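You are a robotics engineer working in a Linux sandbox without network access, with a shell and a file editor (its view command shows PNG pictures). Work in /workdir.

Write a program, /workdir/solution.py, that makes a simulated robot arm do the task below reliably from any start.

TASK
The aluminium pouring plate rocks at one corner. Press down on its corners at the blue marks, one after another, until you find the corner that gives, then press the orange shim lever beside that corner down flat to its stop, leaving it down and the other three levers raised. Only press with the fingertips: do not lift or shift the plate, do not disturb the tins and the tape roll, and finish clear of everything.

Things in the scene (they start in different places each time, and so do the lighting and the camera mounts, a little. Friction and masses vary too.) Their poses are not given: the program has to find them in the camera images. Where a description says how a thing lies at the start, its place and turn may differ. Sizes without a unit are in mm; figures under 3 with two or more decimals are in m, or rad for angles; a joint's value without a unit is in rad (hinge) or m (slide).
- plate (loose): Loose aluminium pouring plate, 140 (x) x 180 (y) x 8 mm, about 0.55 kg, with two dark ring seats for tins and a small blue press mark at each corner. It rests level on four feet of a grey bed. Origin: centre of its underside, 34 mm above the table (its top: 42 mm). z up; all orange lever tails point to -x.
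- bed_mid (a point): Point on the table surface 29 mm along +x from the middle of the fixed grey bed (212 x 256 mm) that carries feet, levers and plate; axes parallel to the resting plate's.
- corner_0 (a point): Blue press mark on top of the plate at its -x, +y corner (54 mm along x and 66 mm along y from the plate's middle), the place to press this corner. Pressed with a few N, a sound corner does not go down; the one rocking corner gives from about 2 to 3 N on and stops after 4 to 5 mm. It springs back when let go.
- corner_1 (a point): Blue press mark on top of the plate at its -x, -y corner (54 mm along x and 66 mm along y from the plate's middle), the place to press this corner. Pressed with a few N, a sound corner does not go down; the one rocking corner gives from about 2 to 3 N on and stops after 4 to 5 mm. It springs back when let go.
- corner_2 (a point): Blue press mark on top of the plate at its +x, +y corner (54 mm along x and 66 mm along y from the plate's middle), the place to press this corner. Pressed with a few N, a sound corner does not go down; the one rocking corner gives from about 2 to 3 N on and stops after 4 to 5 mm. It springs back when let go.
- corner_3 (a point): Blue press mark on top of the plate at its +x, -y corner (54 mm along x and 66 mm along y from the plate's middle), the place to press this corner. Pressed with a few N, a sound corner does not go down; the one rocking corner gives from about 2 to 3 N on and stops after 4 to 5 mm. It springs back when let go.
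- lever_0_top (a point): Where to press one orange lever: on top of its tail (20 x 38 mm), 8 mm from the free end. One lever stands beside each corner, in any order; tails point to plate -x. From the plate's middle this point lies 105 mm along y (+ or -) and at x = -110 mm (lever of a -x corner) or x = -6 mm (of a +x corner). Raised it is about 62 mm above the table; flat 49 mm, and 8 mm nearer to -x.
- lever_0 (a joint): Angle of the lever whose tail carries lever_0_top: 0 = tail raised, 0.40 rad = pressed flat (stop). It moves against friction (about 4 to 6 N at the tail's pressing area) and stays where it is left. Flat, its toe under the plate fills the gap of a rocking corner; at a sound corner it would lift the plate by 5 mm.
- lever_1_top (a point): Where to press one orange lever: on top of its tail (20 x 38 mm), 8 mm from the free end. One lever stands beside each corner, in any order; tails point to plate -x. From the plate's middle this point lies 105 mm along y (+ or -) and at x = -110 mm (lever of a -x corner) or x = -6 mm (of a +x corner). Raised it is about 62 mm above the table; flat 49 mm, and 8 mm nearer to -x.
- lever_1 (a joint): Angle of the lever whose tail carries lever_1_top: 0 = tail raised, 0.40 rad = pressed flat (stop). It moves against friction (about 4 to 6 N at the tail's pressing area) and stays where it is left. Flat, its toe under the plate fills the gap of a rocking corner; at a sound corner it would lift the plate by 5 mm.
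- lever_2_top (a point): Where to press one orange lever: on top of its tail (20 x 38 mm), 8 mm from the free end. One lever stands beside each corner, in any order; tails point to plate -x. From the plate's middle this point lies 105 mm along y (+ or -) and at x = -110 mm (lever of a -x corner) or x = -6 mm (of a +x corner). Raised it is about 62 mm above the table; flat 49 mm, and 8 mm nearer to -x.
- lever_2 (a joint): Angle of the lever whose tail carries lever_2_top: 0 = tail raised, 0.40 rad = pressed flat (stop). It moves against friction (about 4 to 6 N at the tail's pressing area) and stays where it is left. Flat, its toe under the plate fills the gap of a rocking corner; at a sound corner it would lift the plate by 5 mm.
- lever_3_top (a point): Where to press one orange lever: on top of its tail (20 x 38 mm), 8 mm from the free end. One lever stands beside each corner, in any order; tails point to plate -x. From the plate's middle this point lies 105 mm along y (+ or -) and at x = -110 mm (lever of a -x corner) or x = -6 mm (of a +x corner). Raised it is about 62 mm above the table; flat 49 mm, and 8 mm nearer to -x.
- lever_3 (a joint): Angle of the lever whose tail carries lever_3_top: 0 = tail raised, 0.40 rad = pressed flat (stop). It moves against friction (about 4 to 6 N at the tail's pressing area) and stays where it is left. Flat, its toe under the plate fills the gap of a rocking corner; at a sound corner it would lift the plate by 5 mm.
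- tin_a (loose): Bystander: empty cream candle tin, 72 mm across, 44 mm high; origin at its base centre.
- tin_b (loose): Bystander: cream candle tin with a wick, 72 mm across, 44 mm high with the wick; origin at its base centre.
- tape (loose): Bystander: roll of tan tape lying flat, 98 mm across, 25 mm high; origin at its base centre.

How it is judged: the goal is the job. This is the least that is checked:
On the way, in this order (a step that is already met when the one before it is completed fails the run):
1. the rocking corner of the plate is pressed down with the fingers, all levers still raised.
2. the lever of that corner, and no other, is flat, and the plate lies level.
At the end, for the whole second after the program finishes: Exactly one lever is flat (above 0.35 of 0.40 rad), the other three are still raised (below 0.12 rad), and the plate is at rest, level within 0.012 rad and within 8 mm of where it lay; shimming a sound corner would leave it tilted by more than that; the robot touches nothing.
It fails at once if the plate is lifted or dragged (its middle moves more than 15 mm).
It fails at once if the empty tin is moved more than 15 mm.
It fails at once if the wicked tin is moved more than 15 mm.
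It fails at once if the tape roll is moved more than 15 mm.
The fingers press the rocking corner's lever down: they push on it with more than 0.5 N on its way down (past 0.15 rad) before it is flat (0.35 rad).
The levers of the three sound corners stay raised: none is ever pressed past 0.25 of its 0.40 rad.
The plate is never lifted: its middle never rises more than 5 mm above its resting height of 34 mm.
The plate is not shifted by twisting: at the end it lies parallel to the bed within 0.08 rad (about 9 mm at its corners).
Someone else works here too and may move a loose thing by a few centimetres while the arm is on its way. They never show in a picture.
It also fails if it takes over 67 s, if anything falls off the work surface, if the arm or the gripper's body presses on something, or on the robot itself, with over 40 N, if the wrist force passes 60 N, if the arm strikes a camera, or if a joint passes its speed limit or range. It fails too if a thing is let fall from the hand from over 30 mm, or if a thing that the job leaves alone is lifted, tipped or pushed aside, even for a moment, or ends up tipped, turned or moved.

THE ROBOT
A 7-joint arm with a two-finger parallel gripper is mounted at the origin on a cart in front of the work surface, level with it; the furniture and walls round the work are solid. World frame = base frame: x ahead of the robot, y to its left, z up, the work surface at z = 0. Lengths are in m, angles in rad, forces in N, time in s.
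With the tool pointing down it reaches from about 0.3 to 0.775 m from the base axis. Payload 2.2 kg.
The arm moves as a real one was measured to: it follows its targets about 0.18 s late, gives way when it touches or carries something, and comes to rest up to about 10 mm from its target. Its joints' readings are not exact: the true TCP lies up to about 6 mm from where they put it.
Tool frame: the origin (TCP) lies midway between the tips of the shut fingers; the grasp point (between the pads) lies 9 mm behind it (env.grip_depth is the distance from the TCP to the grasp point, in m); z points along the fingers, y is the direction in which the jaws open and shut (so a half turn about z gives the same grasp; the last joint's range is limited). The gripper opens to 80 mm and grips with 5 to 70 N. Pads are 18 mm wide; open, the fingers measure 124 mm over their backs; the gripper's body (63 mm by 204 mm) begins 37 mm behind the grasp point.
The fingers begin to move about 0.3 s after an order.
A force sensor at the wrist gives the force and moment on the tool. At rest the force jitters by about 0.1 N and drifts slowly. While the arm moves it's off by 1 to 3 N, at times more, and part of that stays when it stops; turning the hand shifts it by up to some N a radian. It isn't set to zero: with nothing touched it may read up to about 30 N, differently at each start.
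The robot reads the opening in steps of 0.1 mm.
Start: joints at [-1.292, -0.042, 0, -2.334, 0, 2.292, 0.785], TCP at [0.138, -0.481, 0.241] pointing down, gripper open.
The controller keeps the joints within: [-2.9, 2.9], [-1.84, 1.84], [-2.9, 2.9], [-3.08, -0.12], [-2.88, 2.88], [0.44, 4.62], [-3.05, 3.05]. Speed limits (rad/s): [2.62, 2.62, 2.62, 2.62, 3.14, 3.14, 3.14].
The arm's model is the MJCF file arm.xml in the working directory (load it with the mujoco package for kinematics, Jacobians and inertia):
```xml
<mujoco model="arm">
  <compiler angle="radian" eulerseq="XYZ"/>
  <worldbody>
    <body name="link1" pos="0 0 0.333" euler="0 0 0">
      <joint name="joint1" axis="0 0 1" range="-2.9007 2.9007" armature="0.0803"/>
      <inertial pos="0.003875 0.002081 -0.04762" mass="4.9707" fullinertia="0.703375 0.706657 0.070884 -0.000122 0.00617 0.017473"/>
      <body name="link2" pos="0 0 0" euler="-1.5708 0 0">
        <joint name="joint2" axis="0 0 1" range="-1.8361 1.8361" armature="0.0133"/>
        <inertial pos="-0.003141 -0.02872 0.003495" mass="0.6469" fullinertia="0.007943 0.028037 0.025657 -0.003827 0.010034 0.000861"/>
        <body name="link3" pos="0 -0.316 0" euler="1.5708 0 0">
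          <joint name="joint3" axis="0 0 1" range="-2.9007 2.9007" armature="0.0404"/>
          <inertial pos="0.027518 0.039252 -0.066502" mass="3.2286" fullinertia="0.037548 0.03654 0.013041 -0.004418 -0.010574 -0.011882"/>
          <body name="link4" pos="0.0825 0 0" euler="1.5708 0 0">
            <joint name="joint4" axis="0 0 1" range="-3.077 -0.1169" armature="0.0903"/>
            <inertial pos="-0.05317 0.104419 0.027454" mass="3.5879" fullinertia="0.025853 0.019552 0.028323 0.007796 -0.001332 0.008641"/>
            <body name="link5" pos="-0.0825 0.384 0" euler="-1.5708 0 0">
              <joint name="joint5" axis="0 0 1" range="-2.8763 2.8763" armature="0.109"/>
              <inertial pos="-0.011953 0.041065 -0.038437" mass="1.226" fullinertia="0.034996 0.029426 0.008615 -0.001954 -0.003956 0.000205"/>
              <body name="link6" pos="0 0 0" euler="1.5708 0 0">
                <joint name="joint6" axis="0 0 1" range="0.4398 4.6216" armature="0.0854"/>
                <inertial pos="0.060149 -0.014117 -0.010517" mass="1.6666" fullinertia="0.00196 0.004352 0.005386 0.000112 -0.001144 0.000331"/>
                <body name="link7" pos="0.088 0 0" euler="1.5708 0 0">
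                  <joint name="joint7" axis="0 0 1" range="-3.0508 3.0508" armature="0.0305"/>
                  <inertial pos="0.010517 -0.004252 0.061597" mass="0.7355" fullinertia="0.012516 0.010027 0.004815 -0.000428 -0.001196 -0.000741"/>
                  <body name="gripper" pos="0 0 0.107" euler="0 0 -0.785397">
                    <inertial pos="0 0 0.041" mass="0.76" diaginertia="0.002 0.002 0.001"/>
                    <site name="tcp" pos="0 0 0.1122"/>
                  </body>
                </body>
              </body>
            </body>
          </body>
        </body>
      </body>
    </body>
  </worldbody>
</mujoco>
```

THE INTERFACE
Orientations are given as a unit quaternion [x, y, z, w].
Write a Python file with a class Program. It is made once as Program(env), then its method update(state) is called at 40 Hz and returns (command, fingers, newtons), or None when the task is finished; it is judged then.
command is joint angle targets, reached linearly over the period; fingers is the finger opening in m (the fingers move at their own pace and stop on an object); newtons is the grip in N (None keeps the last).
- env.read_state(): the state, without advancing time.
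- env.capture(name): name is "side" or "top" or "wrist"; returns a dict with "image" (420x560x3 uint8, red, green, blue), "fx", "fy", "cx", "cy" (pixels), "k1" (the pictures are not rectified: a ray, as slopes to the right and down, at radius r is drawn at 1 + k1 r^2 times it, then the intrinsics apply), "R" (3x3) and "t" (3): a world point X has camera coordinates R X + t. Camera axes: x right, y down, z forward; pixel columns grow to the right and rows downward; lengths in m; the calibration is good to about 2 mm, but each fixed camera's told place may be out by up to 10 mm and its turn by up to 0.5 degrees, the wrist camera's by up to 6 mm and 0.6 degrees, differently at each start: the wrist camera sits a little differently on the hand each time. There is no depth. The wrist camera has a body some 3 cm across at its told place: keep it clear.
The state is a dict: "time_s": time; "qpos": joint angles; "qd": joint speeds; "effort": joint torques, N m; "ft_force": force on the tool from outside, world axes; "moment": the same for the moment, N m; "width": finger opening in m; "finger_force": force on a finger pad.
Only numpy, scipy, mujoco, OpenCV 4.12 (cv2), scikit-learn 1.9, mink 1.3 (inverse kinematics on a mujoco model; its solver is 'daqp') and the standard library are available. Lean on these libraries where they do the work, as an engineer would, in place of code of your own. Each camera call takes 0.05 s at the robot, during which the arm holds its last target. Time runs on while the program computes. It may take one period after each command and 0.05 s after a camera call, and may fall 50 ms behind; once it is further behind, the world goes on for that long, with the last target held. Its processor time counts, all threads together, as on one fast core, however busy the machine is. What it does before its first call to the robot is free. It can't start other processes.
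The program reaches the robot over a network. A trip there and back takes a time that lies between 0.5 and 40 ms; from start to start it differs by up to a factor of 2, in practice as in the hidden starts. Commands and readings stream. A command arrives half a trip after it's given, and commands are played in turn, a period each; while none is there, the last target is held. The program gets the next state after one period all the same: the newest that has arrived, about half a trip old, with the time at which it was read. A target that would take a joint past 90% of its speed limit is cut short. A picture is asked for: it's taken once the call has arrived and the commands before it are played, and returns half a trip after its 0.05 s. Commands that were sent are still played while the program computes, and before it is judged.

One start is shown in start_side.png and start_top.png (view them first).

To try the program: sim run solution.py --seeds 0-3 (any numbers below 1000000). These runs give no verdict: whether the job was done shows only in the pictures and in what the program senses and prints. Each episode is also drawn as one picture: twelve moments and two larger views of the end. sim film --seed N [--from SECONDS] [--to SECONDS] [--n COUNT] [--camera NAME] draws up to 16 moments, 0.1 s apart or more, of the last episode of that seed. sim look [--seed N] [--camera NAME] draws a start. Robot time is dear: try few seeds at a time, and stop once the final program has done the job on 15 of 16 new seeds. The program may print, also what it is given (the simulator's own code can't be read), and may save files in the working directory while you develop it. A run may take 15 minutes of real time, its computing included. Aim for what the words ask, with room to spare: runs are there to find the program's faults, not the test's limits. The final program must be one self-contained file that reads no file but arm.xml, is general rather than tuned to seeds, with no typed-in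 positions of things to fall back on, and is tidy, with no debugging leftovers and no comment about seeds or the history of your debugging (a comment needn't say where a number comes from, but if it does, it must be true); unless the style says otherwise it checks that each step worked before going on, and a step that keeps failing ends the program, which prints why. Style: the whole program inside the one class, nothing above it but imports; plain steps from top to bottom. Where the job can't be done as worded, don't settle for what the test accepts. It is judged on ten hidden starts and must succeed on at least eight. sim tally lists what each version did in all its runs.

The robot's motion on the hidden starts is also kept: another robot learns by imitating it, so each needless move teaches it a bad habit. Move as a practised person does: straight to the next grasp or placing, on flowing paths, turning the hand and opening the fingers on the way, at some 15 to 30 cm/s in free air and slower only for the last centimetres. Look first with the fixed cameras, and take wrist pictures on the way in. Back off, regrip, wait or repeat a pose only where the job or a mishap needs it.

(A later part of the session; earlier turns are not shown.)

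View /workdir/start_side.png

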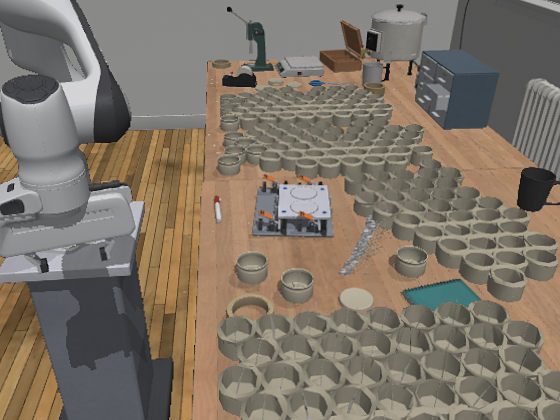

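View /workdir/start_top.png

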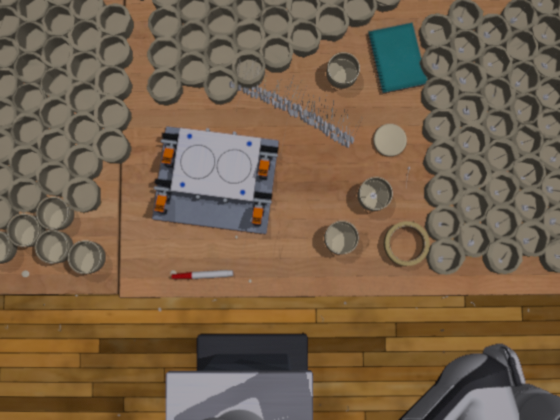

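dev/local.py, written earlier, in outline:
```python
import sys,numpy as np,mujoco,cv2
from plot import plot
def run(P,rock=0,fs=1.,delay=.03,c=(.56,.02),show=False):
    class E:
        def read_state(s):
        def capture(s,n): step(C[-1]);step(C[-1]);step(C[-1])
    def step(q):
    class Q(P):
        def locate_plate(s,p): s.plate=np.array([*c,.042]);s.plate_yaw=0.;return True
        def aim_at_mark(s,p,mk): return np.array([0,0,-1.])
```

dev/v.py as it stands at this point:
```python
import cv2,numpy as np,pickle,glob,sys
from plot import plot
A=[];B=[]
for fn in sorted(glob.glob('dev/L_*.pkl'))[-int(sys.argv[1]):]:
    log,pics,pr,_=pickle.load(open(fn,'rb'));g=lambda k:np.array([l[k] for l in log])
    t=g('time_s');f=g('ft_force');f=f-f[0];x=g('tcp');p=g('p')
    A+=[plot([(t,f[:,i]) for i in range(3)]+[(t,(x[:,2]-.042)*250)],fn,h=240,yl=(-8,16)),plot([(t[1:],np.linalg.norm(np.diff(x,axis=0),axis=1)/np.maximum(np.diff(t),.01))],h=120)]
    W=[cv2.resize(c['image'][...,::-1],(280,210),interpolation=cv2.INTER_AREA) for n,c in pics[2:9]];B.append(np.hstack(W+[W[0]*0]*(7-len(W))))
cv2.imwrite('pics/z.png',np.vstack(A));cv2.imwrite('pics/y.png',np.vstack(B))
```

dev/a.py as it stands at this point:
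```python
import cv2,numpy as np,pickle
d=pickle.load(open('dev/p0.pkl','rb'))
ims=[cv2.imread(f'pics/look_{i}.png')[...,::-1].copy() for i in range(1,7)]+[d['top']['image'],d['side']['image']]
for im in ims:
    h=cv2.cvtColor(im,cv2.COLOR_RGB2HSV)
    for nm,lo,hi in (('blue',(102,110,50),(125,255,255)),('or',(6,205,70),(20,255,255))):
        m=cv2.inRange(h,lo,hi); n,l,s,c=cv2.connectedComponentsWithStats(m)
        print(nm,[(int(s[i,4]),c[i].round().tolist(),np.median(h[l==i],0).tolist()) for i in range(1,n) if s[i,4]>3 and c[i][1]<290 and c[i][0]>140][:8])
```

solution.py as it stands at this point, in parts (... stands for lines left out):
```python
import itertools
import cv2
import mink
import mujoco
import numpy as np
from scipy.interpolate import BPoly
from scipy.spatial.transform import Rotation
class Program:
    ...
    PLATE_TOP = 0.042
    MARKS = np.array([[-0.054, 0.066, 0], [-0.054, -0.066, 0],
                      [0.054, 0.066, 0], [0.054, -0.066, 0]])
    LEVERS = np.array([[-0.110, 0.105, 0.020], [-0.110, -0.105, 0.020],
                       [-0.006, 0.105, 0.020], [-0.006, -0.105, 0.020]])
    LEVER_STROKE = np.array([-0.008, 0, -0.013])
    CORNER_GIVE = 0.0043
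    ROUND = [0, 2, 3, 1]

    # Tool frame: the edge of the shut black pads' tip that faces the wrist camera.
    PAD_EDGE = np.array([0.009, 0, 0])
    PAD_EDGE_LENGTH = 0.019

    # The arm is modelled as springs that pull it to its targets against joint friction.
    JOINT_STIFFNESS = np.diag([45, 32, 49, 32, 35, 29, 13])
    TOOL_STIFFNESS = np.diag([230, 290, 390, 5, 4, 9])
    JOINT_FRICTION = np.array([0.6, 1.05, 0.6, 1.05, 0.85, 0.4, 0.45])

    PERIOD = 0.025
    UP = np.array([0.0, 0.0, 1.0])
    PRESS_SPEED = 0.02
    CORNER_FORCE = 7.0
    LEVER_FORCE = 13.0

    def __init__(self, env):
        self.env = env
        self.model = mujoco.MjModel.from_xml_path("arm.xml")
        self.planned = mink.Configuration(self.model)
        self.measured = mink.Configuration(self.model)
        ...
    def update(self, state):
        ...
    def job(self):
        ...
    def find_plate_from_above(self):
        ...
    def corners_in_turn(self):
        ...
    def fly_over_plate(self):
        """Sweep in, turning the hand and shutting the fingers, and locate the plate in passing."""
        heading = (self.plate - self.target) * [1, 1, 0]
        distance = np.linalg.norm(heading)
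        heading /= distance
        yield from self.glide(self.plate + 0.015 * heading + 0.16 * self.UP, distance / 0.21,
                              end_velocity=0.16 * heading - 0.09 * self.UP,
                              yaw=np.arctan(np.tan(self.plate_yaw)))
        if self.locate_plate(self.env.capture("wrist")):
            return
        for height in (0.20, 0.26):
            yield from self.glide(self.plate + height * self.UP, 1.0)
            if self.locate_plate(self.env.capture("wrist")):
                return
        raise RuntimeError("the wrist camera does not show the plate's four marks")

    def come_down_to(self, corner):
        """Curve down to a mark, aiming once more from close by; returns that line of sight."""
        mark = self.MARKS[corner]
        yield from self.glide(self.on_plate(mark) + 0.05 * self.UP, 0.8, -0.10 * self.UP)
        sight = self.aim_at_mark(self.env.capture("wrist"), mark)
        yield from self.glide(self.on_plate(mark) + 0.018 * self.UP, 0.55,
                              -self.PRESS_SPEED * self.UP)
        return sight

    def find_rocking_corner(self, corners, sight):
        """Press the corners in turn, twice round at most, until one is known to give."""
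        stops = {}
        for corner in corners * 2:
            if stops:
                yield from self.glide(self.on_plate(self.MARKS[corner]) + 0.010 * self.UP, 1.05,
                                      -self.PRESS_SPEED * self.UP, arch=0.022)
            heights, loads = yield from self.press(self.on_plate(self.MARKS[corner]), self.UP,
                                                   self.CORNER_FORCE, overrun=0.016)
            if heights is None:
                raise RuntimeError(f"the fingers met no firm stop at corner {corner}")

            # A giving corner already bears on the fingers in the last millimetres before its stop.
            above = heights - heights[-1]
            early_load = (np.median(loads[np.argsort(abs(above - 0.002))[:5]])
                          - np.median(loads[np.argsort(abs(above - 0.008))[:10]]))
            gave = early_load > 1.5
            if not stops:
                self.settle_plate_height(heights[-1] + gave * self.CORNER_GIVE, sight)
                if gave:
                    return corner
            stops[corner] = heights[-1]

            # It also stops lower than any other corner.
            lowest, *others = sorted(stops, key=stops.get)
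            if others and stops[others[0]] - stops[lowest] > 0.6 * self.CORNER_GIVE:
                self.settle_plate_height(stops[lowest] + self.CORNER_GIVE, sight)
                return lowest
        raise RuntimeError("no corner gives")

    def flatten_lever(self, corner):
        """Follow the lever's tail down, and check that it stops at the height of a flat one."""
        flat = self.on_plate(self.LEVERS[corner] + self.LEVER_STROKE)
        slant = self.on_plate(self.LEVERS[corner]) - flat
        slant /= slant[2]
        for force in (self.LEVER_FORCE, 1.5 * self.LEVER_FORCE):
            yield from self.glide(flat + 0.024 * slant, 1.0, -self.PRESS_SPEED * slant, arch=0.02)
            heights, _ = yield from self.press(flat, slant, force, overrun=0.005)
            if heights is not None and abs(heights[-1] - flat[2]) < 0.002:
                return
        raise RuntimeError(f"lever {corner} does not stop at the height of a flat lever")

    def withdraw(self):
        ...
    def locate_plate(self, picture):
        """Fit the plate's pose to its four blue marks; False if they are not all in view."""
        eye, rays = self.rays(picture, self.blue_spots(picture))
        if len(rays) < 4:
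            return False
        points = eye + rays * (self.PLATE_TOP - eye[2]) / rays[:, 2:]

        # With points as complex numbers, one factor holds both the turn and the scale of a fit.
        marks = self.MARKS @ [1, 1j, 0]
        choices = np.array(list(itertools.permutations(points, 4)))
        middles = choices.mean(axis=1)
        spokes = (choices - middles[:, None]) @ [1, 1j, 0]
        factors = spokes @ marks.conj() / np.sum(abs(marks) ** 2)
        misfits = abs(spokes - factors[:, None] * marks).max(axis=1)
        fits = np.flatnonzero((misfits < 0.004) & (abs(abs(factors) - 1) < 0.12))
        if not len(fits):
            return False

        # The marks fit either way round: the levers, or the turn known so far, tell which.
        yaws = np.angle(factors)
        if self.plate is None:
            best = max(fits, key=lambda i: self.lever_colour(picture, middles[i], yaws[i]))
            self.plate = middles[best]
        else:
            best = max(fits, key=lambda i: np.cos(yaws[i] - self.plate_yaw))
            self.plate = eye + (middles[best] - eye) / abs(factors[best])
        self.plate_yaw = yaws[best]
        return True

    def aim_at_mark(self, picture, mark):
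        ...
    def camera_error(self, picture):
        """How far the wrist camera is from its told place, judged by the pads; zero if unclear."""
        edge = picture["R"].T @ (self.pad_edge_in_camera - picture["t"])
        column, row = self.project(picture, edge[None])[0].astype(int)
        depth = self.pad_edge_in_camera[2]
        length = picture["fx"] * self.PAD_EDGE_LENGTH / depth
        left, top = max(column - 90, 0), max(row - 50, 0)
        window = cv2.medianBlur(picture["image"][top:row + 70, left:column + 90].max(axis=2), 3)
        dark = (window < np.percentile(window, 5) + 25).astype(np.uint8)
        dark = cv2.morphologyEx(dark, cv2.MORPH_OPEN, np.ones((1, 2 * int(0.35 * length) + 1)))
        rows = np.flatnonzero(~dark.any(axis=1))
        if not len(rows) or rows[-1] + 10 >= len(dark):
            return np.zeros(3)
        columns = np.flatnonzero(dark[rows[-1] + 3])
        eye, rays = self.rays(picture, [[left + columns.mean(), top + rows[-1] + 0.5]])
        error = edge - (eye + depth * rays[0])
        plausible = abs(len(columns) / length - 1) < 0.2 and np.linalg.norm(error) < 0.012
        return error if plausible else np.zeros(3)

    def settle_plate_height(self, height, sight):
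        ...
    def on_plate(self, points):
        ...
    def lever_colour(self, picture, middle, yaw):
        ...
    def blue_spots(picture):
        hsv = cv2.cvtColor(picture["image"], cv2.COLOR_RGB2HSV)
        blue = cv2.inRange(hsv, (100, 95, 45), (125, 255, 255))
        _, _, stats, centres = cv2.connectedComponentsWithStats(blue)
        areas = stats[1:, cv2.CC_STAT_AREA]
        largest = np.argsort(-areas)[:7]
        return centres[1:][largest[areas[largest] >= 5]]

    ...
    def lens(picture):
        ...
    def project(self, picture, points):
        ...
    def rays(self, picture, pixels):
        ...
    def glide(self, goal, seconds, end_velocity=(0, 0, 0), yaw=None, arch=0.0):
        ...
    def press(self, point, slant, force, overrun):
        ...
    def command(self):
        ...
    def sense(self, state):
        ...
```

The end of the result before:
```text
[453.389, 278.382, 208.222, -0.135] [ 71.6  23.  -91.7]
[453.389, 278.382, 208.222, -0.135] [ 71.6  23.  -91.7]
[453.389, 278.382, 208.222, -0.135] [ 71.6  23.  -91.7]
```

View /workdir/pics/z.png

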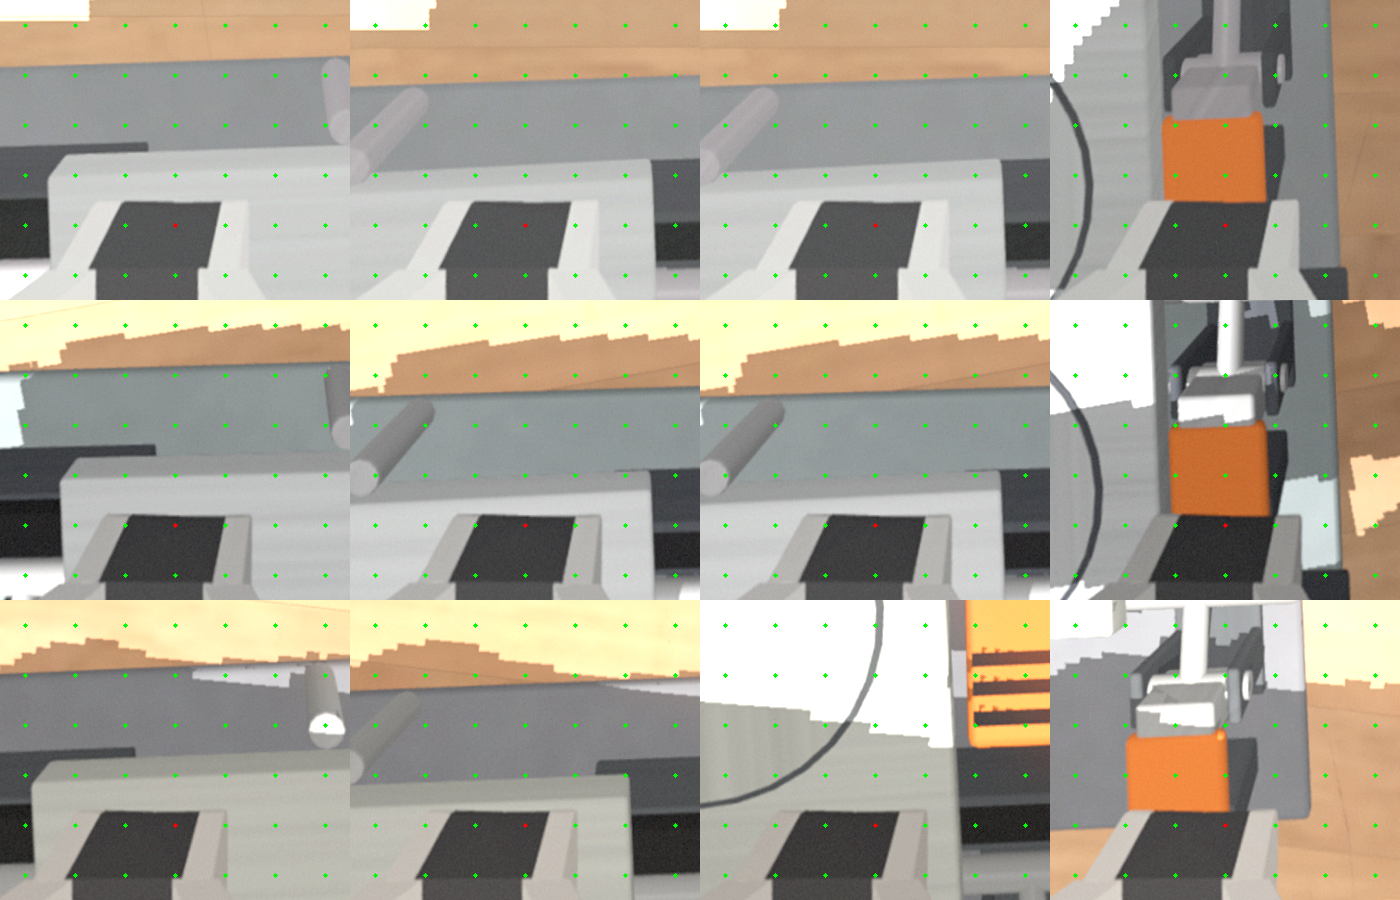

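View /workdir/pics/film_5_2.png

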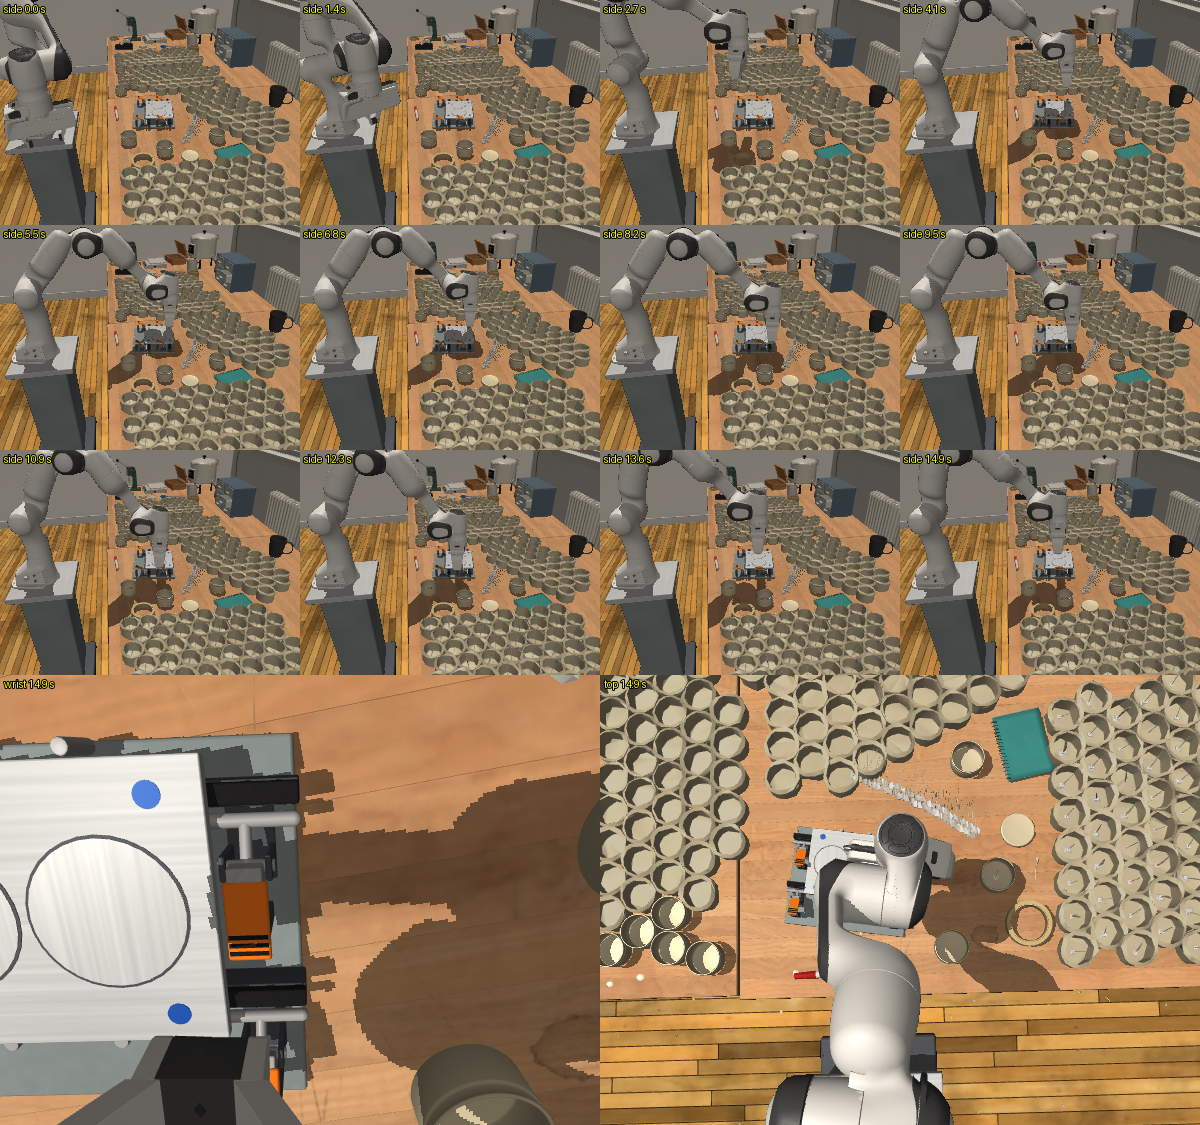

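```bash
cd /workdir; python - <<'E'
s=open('solution.py').read()
def rep(a,b):
    global s
    assert s.count(a)==1,a
    s=s.replace(a,b)
rep("PAD_EDGE = np.array([0.009, 0, 0])","PAD_EDGE = np.array([0.0045, 0, 0])")
rep("the edge of the shut black pads' tip that","the edge of the shut black pads' tapered tip that")
rep('''        heading = (self.plate - self.target) * [1, 1, 0]
''','''        yaw = np.arctan(np.tan(self.plate_yaw))
        viewpoint = self.plate + Rotation.from_euler("z", yaw).apply([0.025, 0, 0.16])
        heading = (viewpoint - self.target) * [1, 1, 0]
''')
rep('''self.plate + 0.015 * heading + 0.16 * self.UP, distance / 0.21,
                              end_velocity=0.16 * heading - 0.09 * self.UP,
                              yaw=np.arctan(np.tan(self.plate_yaw)))''','''viewpoint + 0.015 * heading, distance / 0.195,
                              0.15 * heading - 0.09 * self.UP, yaw)''')
rep('''(0.20, 0.26):
            yield from self.glide(self.plate + height''','''(0.03, 0.09):
            yield from self.glide(viewpoint + height''')
rep('''0.018 * self.UP, 0.55,''','''0.015 * self.UP, 0.5,''')
rep('''0.010 * self.UP, 1.05,''','''0.008 * self.UP, 1.05,''')
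rep('''flat + 0.024 * slant, 1.0,''','''flat + 0.021 * slant, 0.85,''')
open('solution.py','w').write(s)
E
sed -i "s/        if r is None: pickle/        if r is None: s.env.capture('wrist')\n        if r is None: pickle/" dev/mk.sh
cat > dev/g.py <<'E'
import cv2,numpy as np,pickle,glob,sys
sys.path.insert(0,'.');from solution import Program
P=Program.__new__(Program);rows=[]
for fn in sorted(glob.glob('dev/L_*.pkl'))[-int(sys.argv[1]):]:
    log,pics,pr,pe=pickle.load(open(fn,'rb'));P.plate=None
    P.locate_plate(pics[1][1]);P.locate_plate(pics[2][1]);r=[]
    for c,z in((pics[2][1],0),(pics[2][1],.02),(pics[-1][1],0)):
        X,Y=np.meshgrid(np.arange(.1,-.14,-.0005),np.arange(.14,-.14,-.0005),indexing='ij')
        uv=P.project(c,P.on_plate(np.c_[X.ravel(),Y.ravel(),0*X.ravel()+z])).reshape(*X.shape,2).astype(np.float32)
        im=cv2.remap(c['image'][...,::-1].copy(),uv,None,1)
        for p in (P.LEVERS if z else P.MARKS): cv2.circle(im,(int((.14-p[1])*2e3),int((.1-p[0])*2e3)),2,(0,255,0),-1)
        r.append(im)
    rows.append(np.hstack(r))
cv2.imwrite('pics/x.png',np.vstack(rows))
E
sh dev/mk.sh; sim run dev/logged.py --seeds 4-7; python dev/v.py 4; python dev/g.py 4
```

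View /workdir/pics/x.png

View /workdir/pics/z.png

View /workdir/pics/y.png

```text
seed 4: ran (11.82 s)
  peaks (forces smoothed over 0.04 s; joint_speed as a share of its limit): {'wrist_N': 11.3, 'joint_speed': 0.27}
  printed:
    loc True [558.9  -2.9  42. ] -0.1572
    loc True [569.2 -10.4  38.3] -0.1189
    camerr [-4.1  0.7  1.5] [-23.2  32.5 108.8]
    aim [566.8 -10.5  38.3]
    press [0.1 0.5 1.6] early 2.86 max 8.0 start 21.4
    press [-1.1  0.1 -1.3] early -0.71 max 11.6 start 30.9
    Done: corner 2 rocked, and its lever is flat.
seed 5: ran (19.05 s)
  peaks (forces smoothed over 0.04 s; joint_speed as a share of its limit): {'wrist_N': 12.4, 'joint_speed': 0.27}
  printed:
    loc True [585.7   6.3  42. ] -0.081
    loc True [592.8  -0.6  40.1] -0.056
    camerr [-5.5  1.4  2. ] [-23.2  32.5 108.8]
    aim [587.8   1.4  40.1]
    press [-0.7  0.3  3.7] early 0.37 max 8.6 start 19.4
    press [-0.9  1.6 -0.1] early 0.29 max 9.5 start 18.9
    press [-0.6  1.2 -0.5] early 0.32 max 10.7 start 14.1
    press [-0.2  0.1 -4.4] early 3.01 max 10.1 start 23.9
    press [-0.6  0.7 -1. ] early -1.19 max 13.0 start 29.2
    Done: corner 0 rocked, and its lever is flat.
seed 6: ran (12.57 s)
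  peaks (forces smoothed over 0.04 s; joint_speed as a share of its limit): {'wrist_N': 12.19, 'joint_speed': 0.28}
  printed:
    loc True [552.1  31.5  42. ] -0.0399
    loc True [554.   27.6  47.5] -0.0158
    camerr [ 1.7  0.3 -0.6] [-23.2  32.5 108.8]
    aim [558.4  27.1  47.5]
    press [ 0.3  0.4 -7.9] early 2.87 max 8.2 start 31.6
    press [-1.   0.4 -1.1] early -0.97 max 12.5 start 30.5
    Done: corner 2 rocked, and its lever is flat.
seed 7: ran (14.17 s)
  peaks (forces smoothed over 0.04 s; joint_speed as a share of its limit): {'wrist_N': 12.26, 'joint_speed': 0.28}
  printed:
    loc True [536.1  -4.2  42. ] -0.0932
    loc True [534.6  -8.5  44.1] -0.0668
    camerr [-0.4 -3.1  0. ] [-23.2  32.5 108.8]
    aim [537.2 -11.7  44.1]
    press [-0.2  0.4 -0.6] early -0.20 max 7.5 start 24.2
    press [-0.5  0.9 -4.3] early 3.10 max 8.7 start 23.1
    press [-1.5  0.7 -0.7] early -1.04 max 13.3 start 29.8
    Done: corner 3 rocked, and its lever is flat.
seed 4 drawn, picture: /workdir/pics/film_9_4.png
seed 5 drawn, picture: /workdir/pics/film_9_5.png
seed 6 drawn, picture: /workdir/pics/film_9_6.png
seed 7 drawn, picture: /workdir/pics/film_9_7.png
4 run
```

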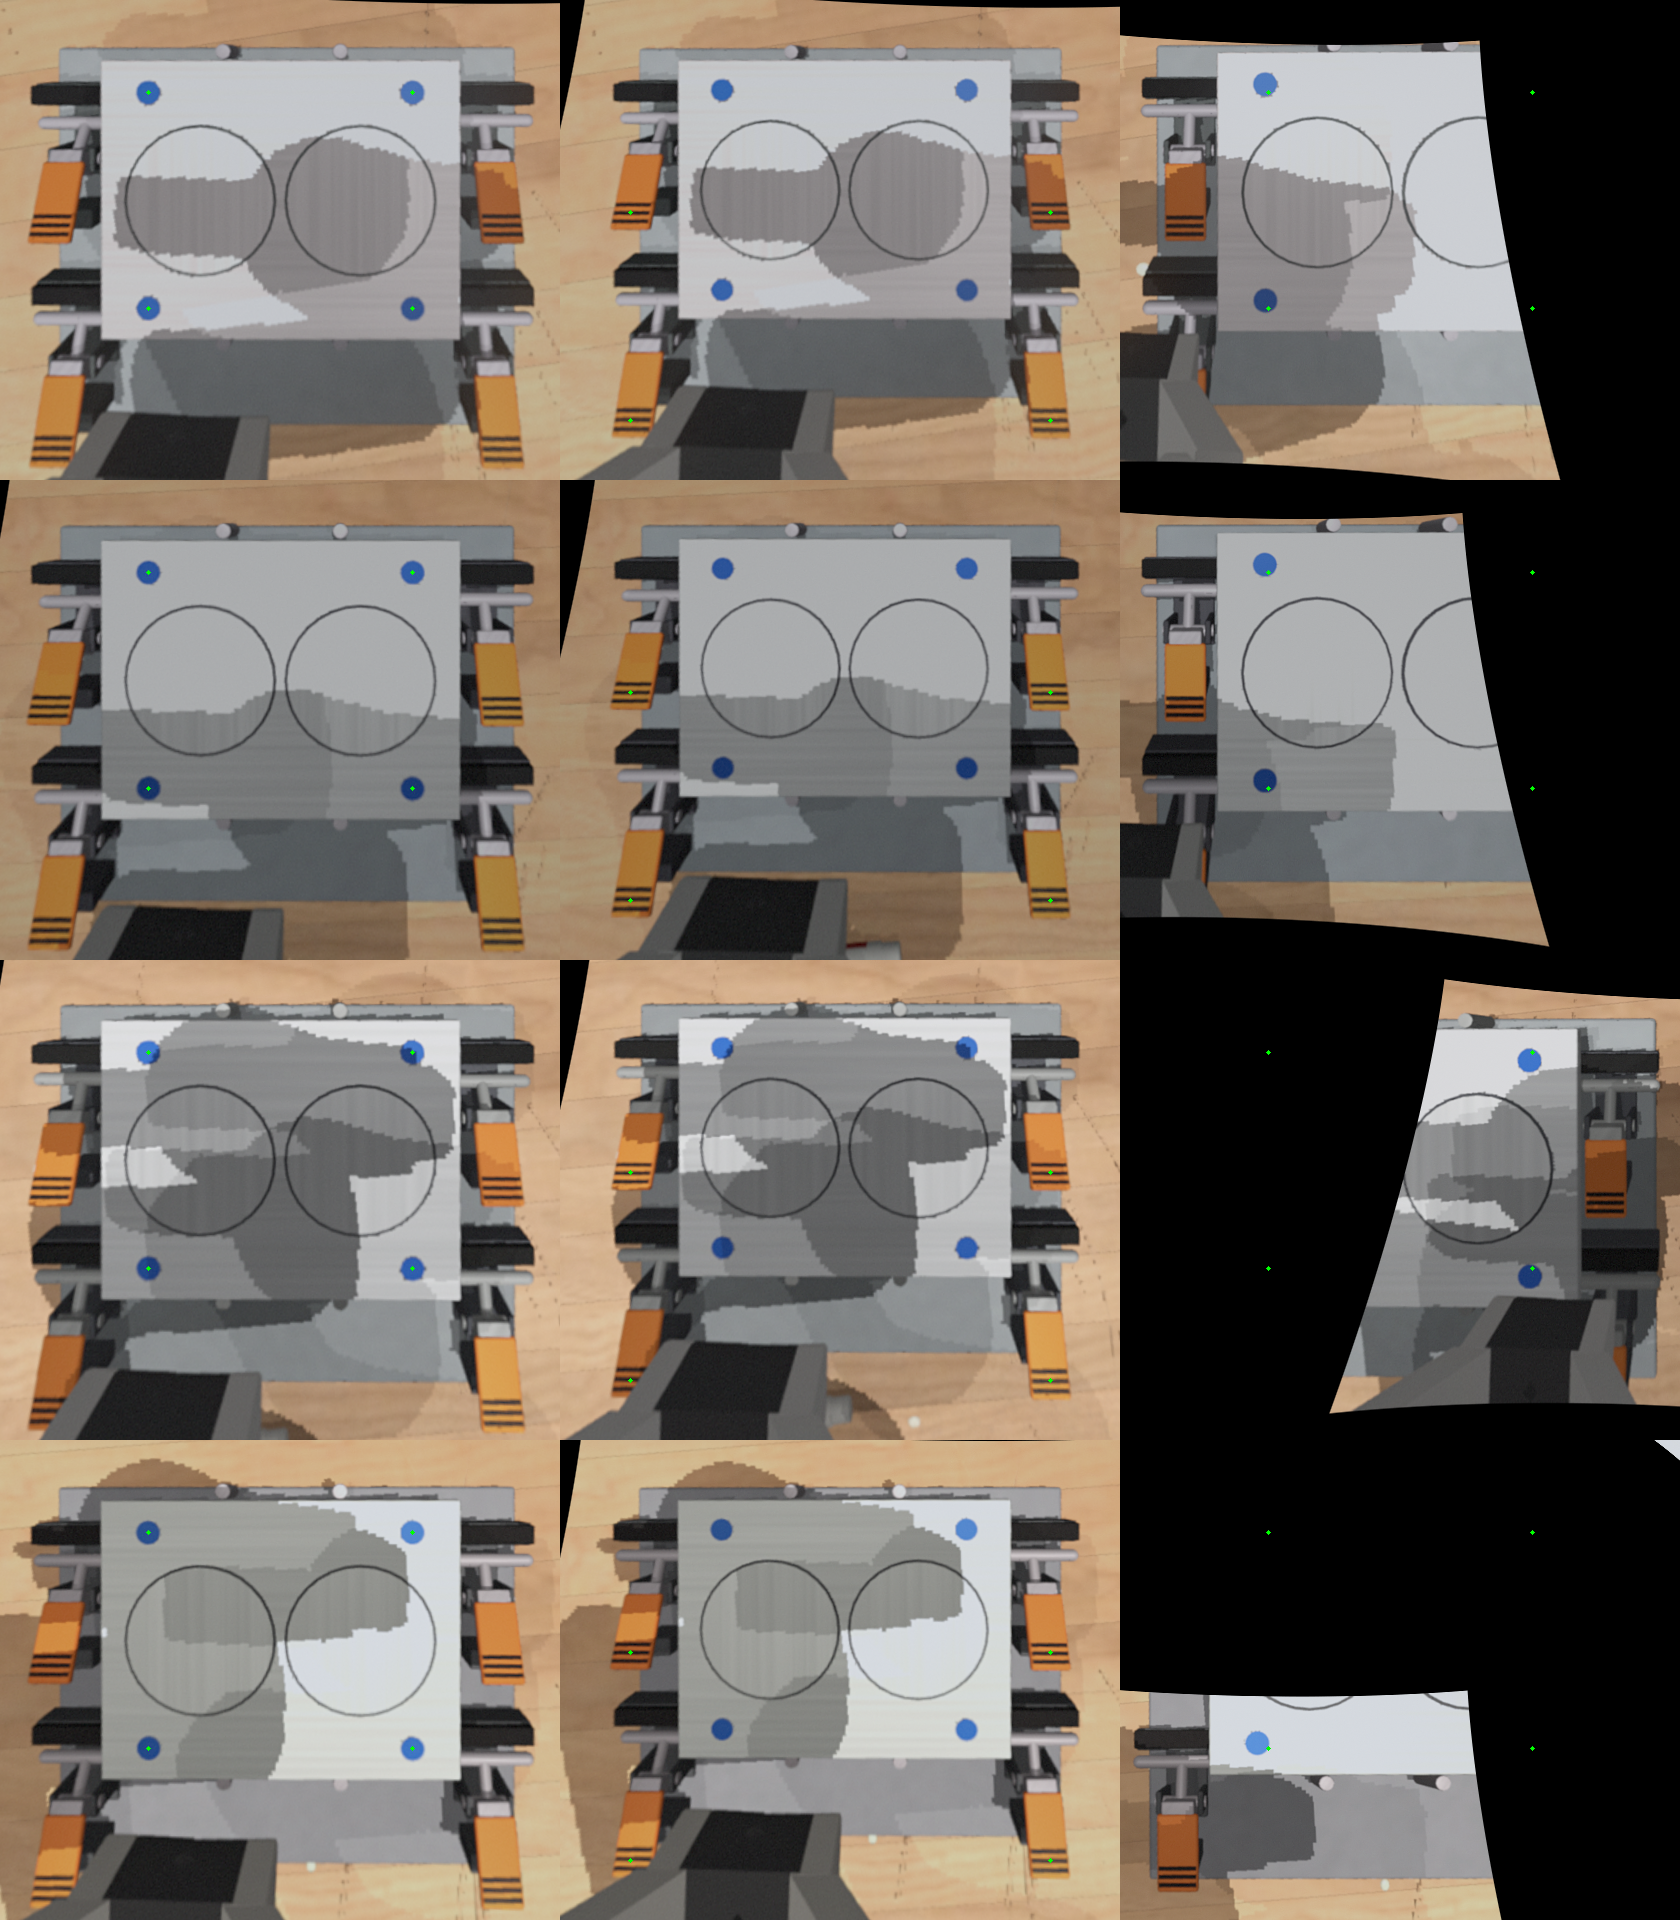

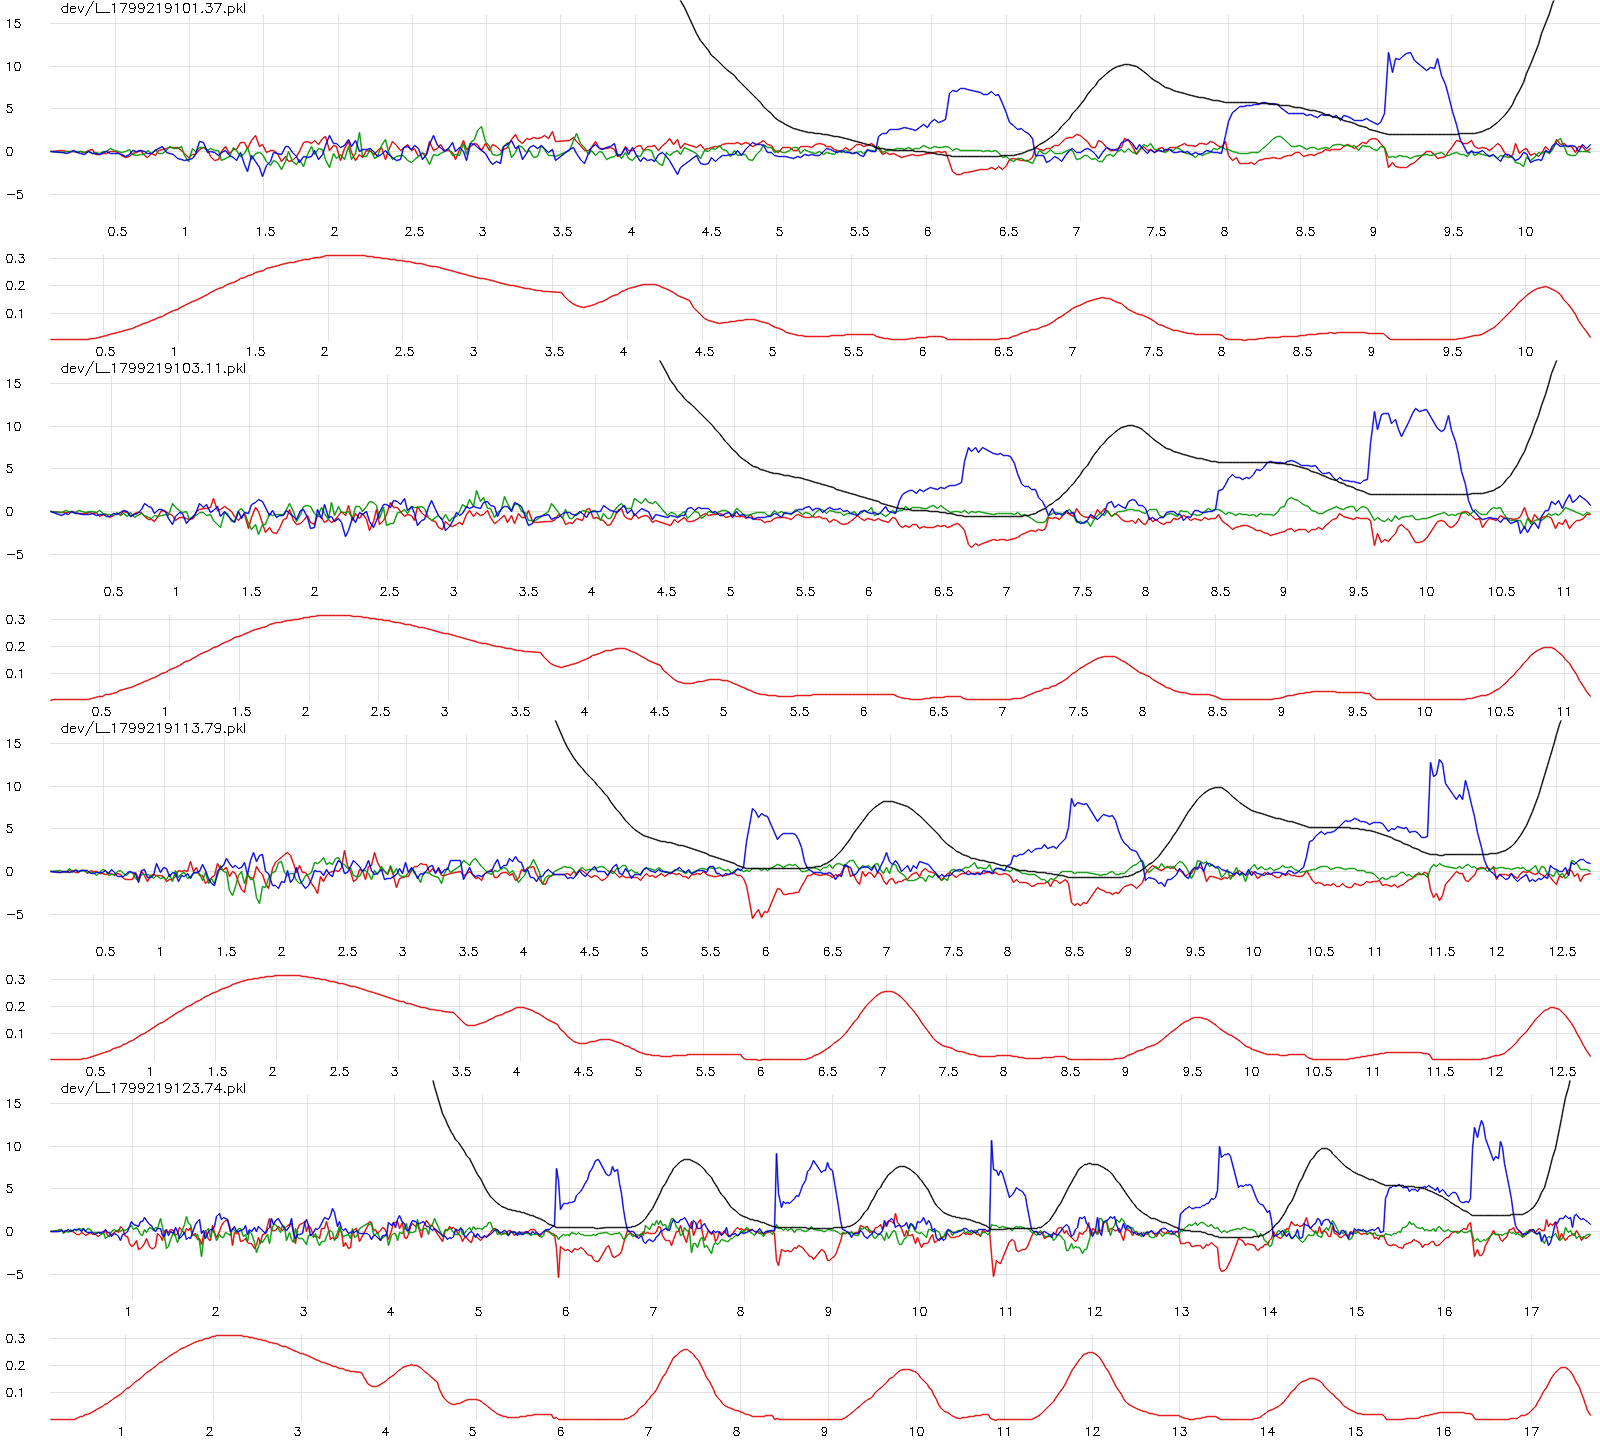

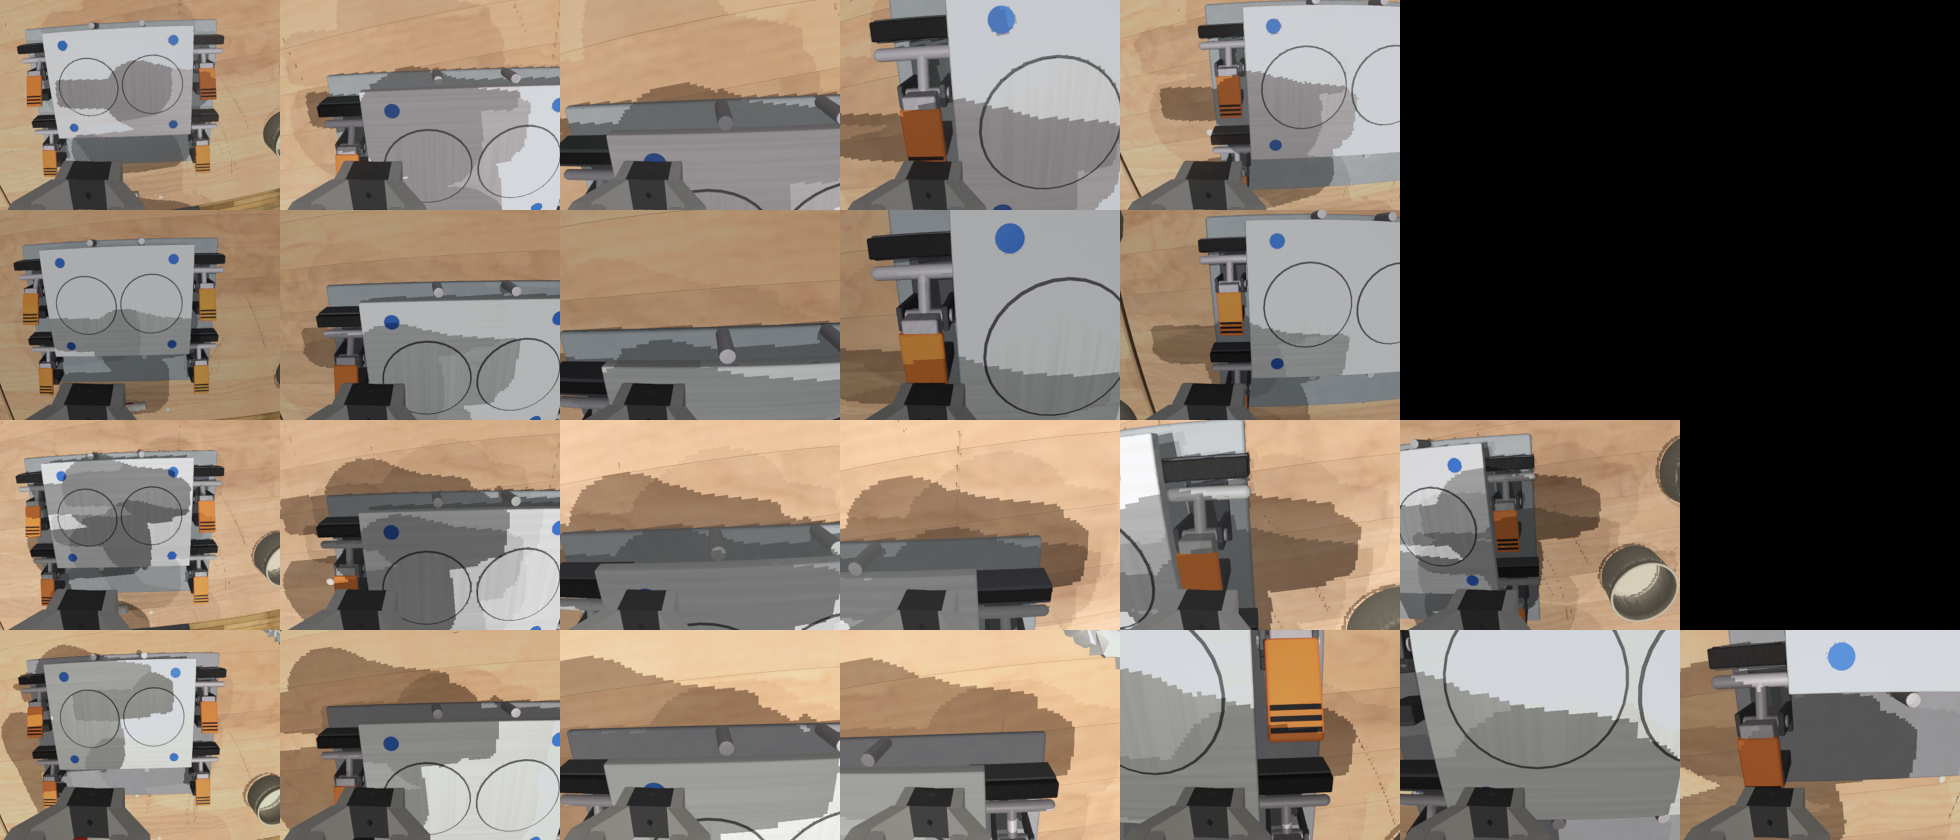

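```bash
cd /workdir; python - <<'E'
s=open('solution.py').read()
def rep(a,b):
    global s
    assert s.count(a)==1,a
    s=s.replace(a,b)
rep('''            self.plate = middles[best]
''','')
rep('''            self.plate = eye + (middles[best] - eye) / abs(factors[best])
        self.plate_yaw = yaws[best]
''','''        self.plate, self.plate_yaw = middles[best], yaws[best]
''')
rep("abs(heights[-1] - flat[2]) < 0.002","-0.0035 < heights[-1] - flat[2] < 0.001")
rep('0.008 * self.UP, 1.05','0.009 * self.UP, 1.05')
rep('0.015 * self.UP, 0.5,','0.016 * self.UP, 0.5,')
rep('''    ROUND = [0, 2, 3, 1]
''','''    ROUND = [0, 2, 3, 1]  # the corners in order round the plate
''')
rep('''        left, top = max(''','''
        # The pads are the wide dark patch that rises from the bottom of the picture.
        left, top = max(''')
rep('''        rows = np.flatnonzero(~dark.any(axis=1))
        if not len(rows) or rows[-1] + 10 >= len(dark):
            return np.zeros(3)
        columns = np.flatnonzero(dark[rows[-1] + 3])
        eye, rays = self.rays(picture, [[left + columns.mean(), top + rows[-1] + 0.5]])
''','''        clear_rows = np.flatnonzero(~dark.any(axis=1))
        if not len(clear_rows) or clear_rows[-1] + 10 >= len(dark):
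            return np.zeros(3)
        columns = np.flatnonzero(dark[clear_rows[-1] + 3])
        eye, rays = self.rays(picture, [[left + columns.mean(), top + clear_rows[-1] + 0.5]])
''')
rep('''            stops[corner] = heights[-1]
''','''            stops[corner] = heights[-1]
''')
rep('''            gave = early_load > 1.5
''','''            print(f"Corner {corner}: stop at {1000 * heights[-1]:.1f} mm, "
                  f"{early_load:.1f} N just before it.")
''')
rep('''            if not stops:
                self.settle''','''            if not stops:
                gave = early_load > 1.5
                self.settle''')
rep('''< 0.001:
                return
''','''< 0.001:
                print(f"Lever {corner}: stop at {1000 * heights[-1]:.1f} mm.")
                return
''')
open('solution.py','w').write(s)
E
for s in 20 21 22 23 24 25 26 27; do sim look --seed $s --camera top; done >/dev/null
cat > dev/h.py <<'E'
import cv2,numpy as np,pickle,glob
ims=[('top',cv2.imread(f'pics/look_{i}.png')[...,::-1].copy()) for i in [*range(1,7),*range(13,21)]]
for fn in sorted(glob.glob('dev/L_*.pkl')): ims.append(('wrist',pickle.load(open(fn,'rb'))[1][2][1]['image']))
for n,im in ims:
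    h=cv2.cvtColor(im,cv2.COLOR_RGB2HSV);r=[]
    for S in (50,65,80,95,110,125,140):
        _,l,s,c=cv2.connectedComponentsWithStats(cv2.inRange(h,(100,S,45),(125,255,255)));r.append(int((s[1:,4]>=5).sum()))
        if S==95: md=np.array([np.median(h[l==i],0) for i in range(1,len(s)) if s[i,4]>=5])
    print(n,r,md.min(0),md.max(0))
E
python dev/h.py
```

```text
top [4, 4, 4, 4, 4, 4, 4] [109. 151. 140.] [110. 158. 145.]
top [4, 4, 4, 4, 4, 4, 4] [111. 136. 144.] [111. 149. 152.]
top [4, 4, 4, 4, 4, 4, 4] [110.  140.5 138.5] [111.  143.5 148.5]
top [4, 4, 4, 4, 4, 4, 4] [110. 143. 160.] [110. 158. 163.]
top [4, 4, 4, 4, 4, 4, 4] [111. 133. 158.] [111. 153. 163.]
top [4, 4, 4, 4, 4, 4, 4] [111.  133.5 140. ] [112. 137. 141.]
top [4, 4, 4, 4, 4, 4, 4] [110.  145.5 133. ] [111.  160.5 135. ]
top [4, 4, 4, 4, 4, 4, 3] [112.  126.5 136.5] [113.  133.5 141. ]
top [4, 4, 4, 4, 4, 4, 4] [110.  135.  168.5] [111. 151. 170.]
top [4, 4, 4, 4, 4, 4, 4] [111.  141.5 129. ] [112. 147. 132.]
top [4, 4, 4, 4, 4, 4, 4] [109.  135.  142.5] [110. 151. 145.]
top [4, 4, 4, 4, 4, 4, 4] [112.  127.5 138.5] [112. 140. 139.]
top [4, 4, 4, 4, 4, 4, 4] [111.5 134.  143. ] [112.  140.5 150. ]
top [4, 4, 4, 4, 4, 4, 4] [112. 148. 137.] [112. 160. 140.]
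wrist [4, 4, 4, 4, 4, 4, 3] [107. 131.  94.] [109. 184. 211.]
wrist [4, 4, 4, 4, 4, 4, 6] [109. 138. 154.] [110. 189. 185.]
wrist [4, 4, 4, 4, 4, 7, 5] [109. 121. 111.] [110. 183. 187.]
wrist [4, 4, 4, 4, 4, 4, 4] [108. 147. 138.] [110. 179. 179.]
wrist [4, 4, 4, 4, 4, 4, 4] [109. 176. 102.] [110. 198. 164.]
wrist [4, 4, 4, 4, 4, 4, 4] [108. 172. 123.] [110. 190. 207.]
wrist [4, 4, 4, 4, 4, 4, 4] [107. 151. 134.] [109. 186. 206.]
```

```bash
cd /workdir; sed -i 's/(100, 95, 45)/(100, 80, 45)/' solution.py
cat > dev/t.py <<'E'
import local
src=open('solution.py').read()
for a,b,k in [('early_load > 1.5','early_load > 15',2),('> 0.6 * self.CORNER_GIVE','> 6',0),('LEVER_FORCE = 13.0','LEVER_FORCE = 4.2',3)]:
    g={};assert a in src;exec(src.replace(a,b),g);print('--',b);local.run(g['Program'],rock=k)
E
python dev/t.py; sim run solution.py --seeds 100-103
```

```text
-- early_load > 15
seed 100: ran (19.07 s)
  peaks (forces smoothed over 0.04 s; joint_speed as a share of its limit): {'wrist_N': 11.97, 'joint_speed': 0.28}
  printed:
    Corner 2: stop at 43.9 mm, 0.1 N just before it.
    Corner 3: stop at 43.8 mm, 0.0 N just before it.
    Corner 1: stop at 43.3 mm, 0.4 N just before it.
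    Corner 0: stop at 39.5 mm, 3.6 N just before it.
    Lever 0: stop at 49.8 mm.
    Done: corner 0 rocked, and its lever is flat.
seed 101: ran (17.28 s)
  peaks (forces smoothed over 0.04 s; joint_speed as a share of its limit): {'wrist_N': 12.94, 'joint_speed': 0.28}
  printed:
    Corner 2: stop at 43.7 mm, 0.3 N just before it.
    Corner 3: stop at 43.7 mm, 0.1 N just before it.
    Corner 1: stop at 39.2 mm, 3.8 N just before it.
    Lever 1: stop at 49.7 mm.
    Done: corner 1 rocked, and its lever is flat.
seed 102: ran (18.84 s)
  peaks (forces smoothed over 0.04 s; joint_speed as a share of its limit): {'wrist_N': 13.11, 'joint_speed': 0.28}
  printed:
    Corner 2: stop at 43.6 mm, 0.0 N just before it.
    Corner 3: stop at 43.5 mm, 0.6 N just before it.
    Corner 1: stop at 43.1 mm, 0.4 N just before it.
    Corner 0: stop at 39.1 mm, 3.5 N just before it.
    Lever 0: stop at 49.5 mm.
    Done: corner 0 rocked, and its lever is flat.
seed 103: ran (11.96 s)
  peaks (forces smoothed over 0.04 s; joint_speed as a share of its limit): {'wrist_N': 12.07, 'joint_speed': 0.28}
  printed:
    Corner 2: stop at 39.8 mm, 3.1 N just before it.
    Lever 2: stop at 49.8 mm.
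    Done: corner 2 rocked, and its lever is flat.
seed 100 drawn, picture: /workdir/pics/film_13_100.png
seed 101 drawn, picture: /workdir/pics/film_13_101.png
seed 102 drawn, picture: /workdir/pics/film_13_102.png
seed 103 drawn, picture: /workdir/pics/film_13_103.png
4 run
Traceback (most recent call last):
  File "/workdir/dev/t.py", line 4, in <module>
    g={};assert a in src;exec(src.replace(a,b),g);print('--',b);local.run(g['Program'],rock=k)
                                                                ~~~~~~~~~^^^^^^^^^^^^^^^^^^^^^
  File "/workdir/dev/local.py", line 35, in run
    e=E();p=Q(e);log=[]
            ~^^^
  File "<string>", line 60, in __init__
TypeError: 'NoneType' object is not subscriptable
```

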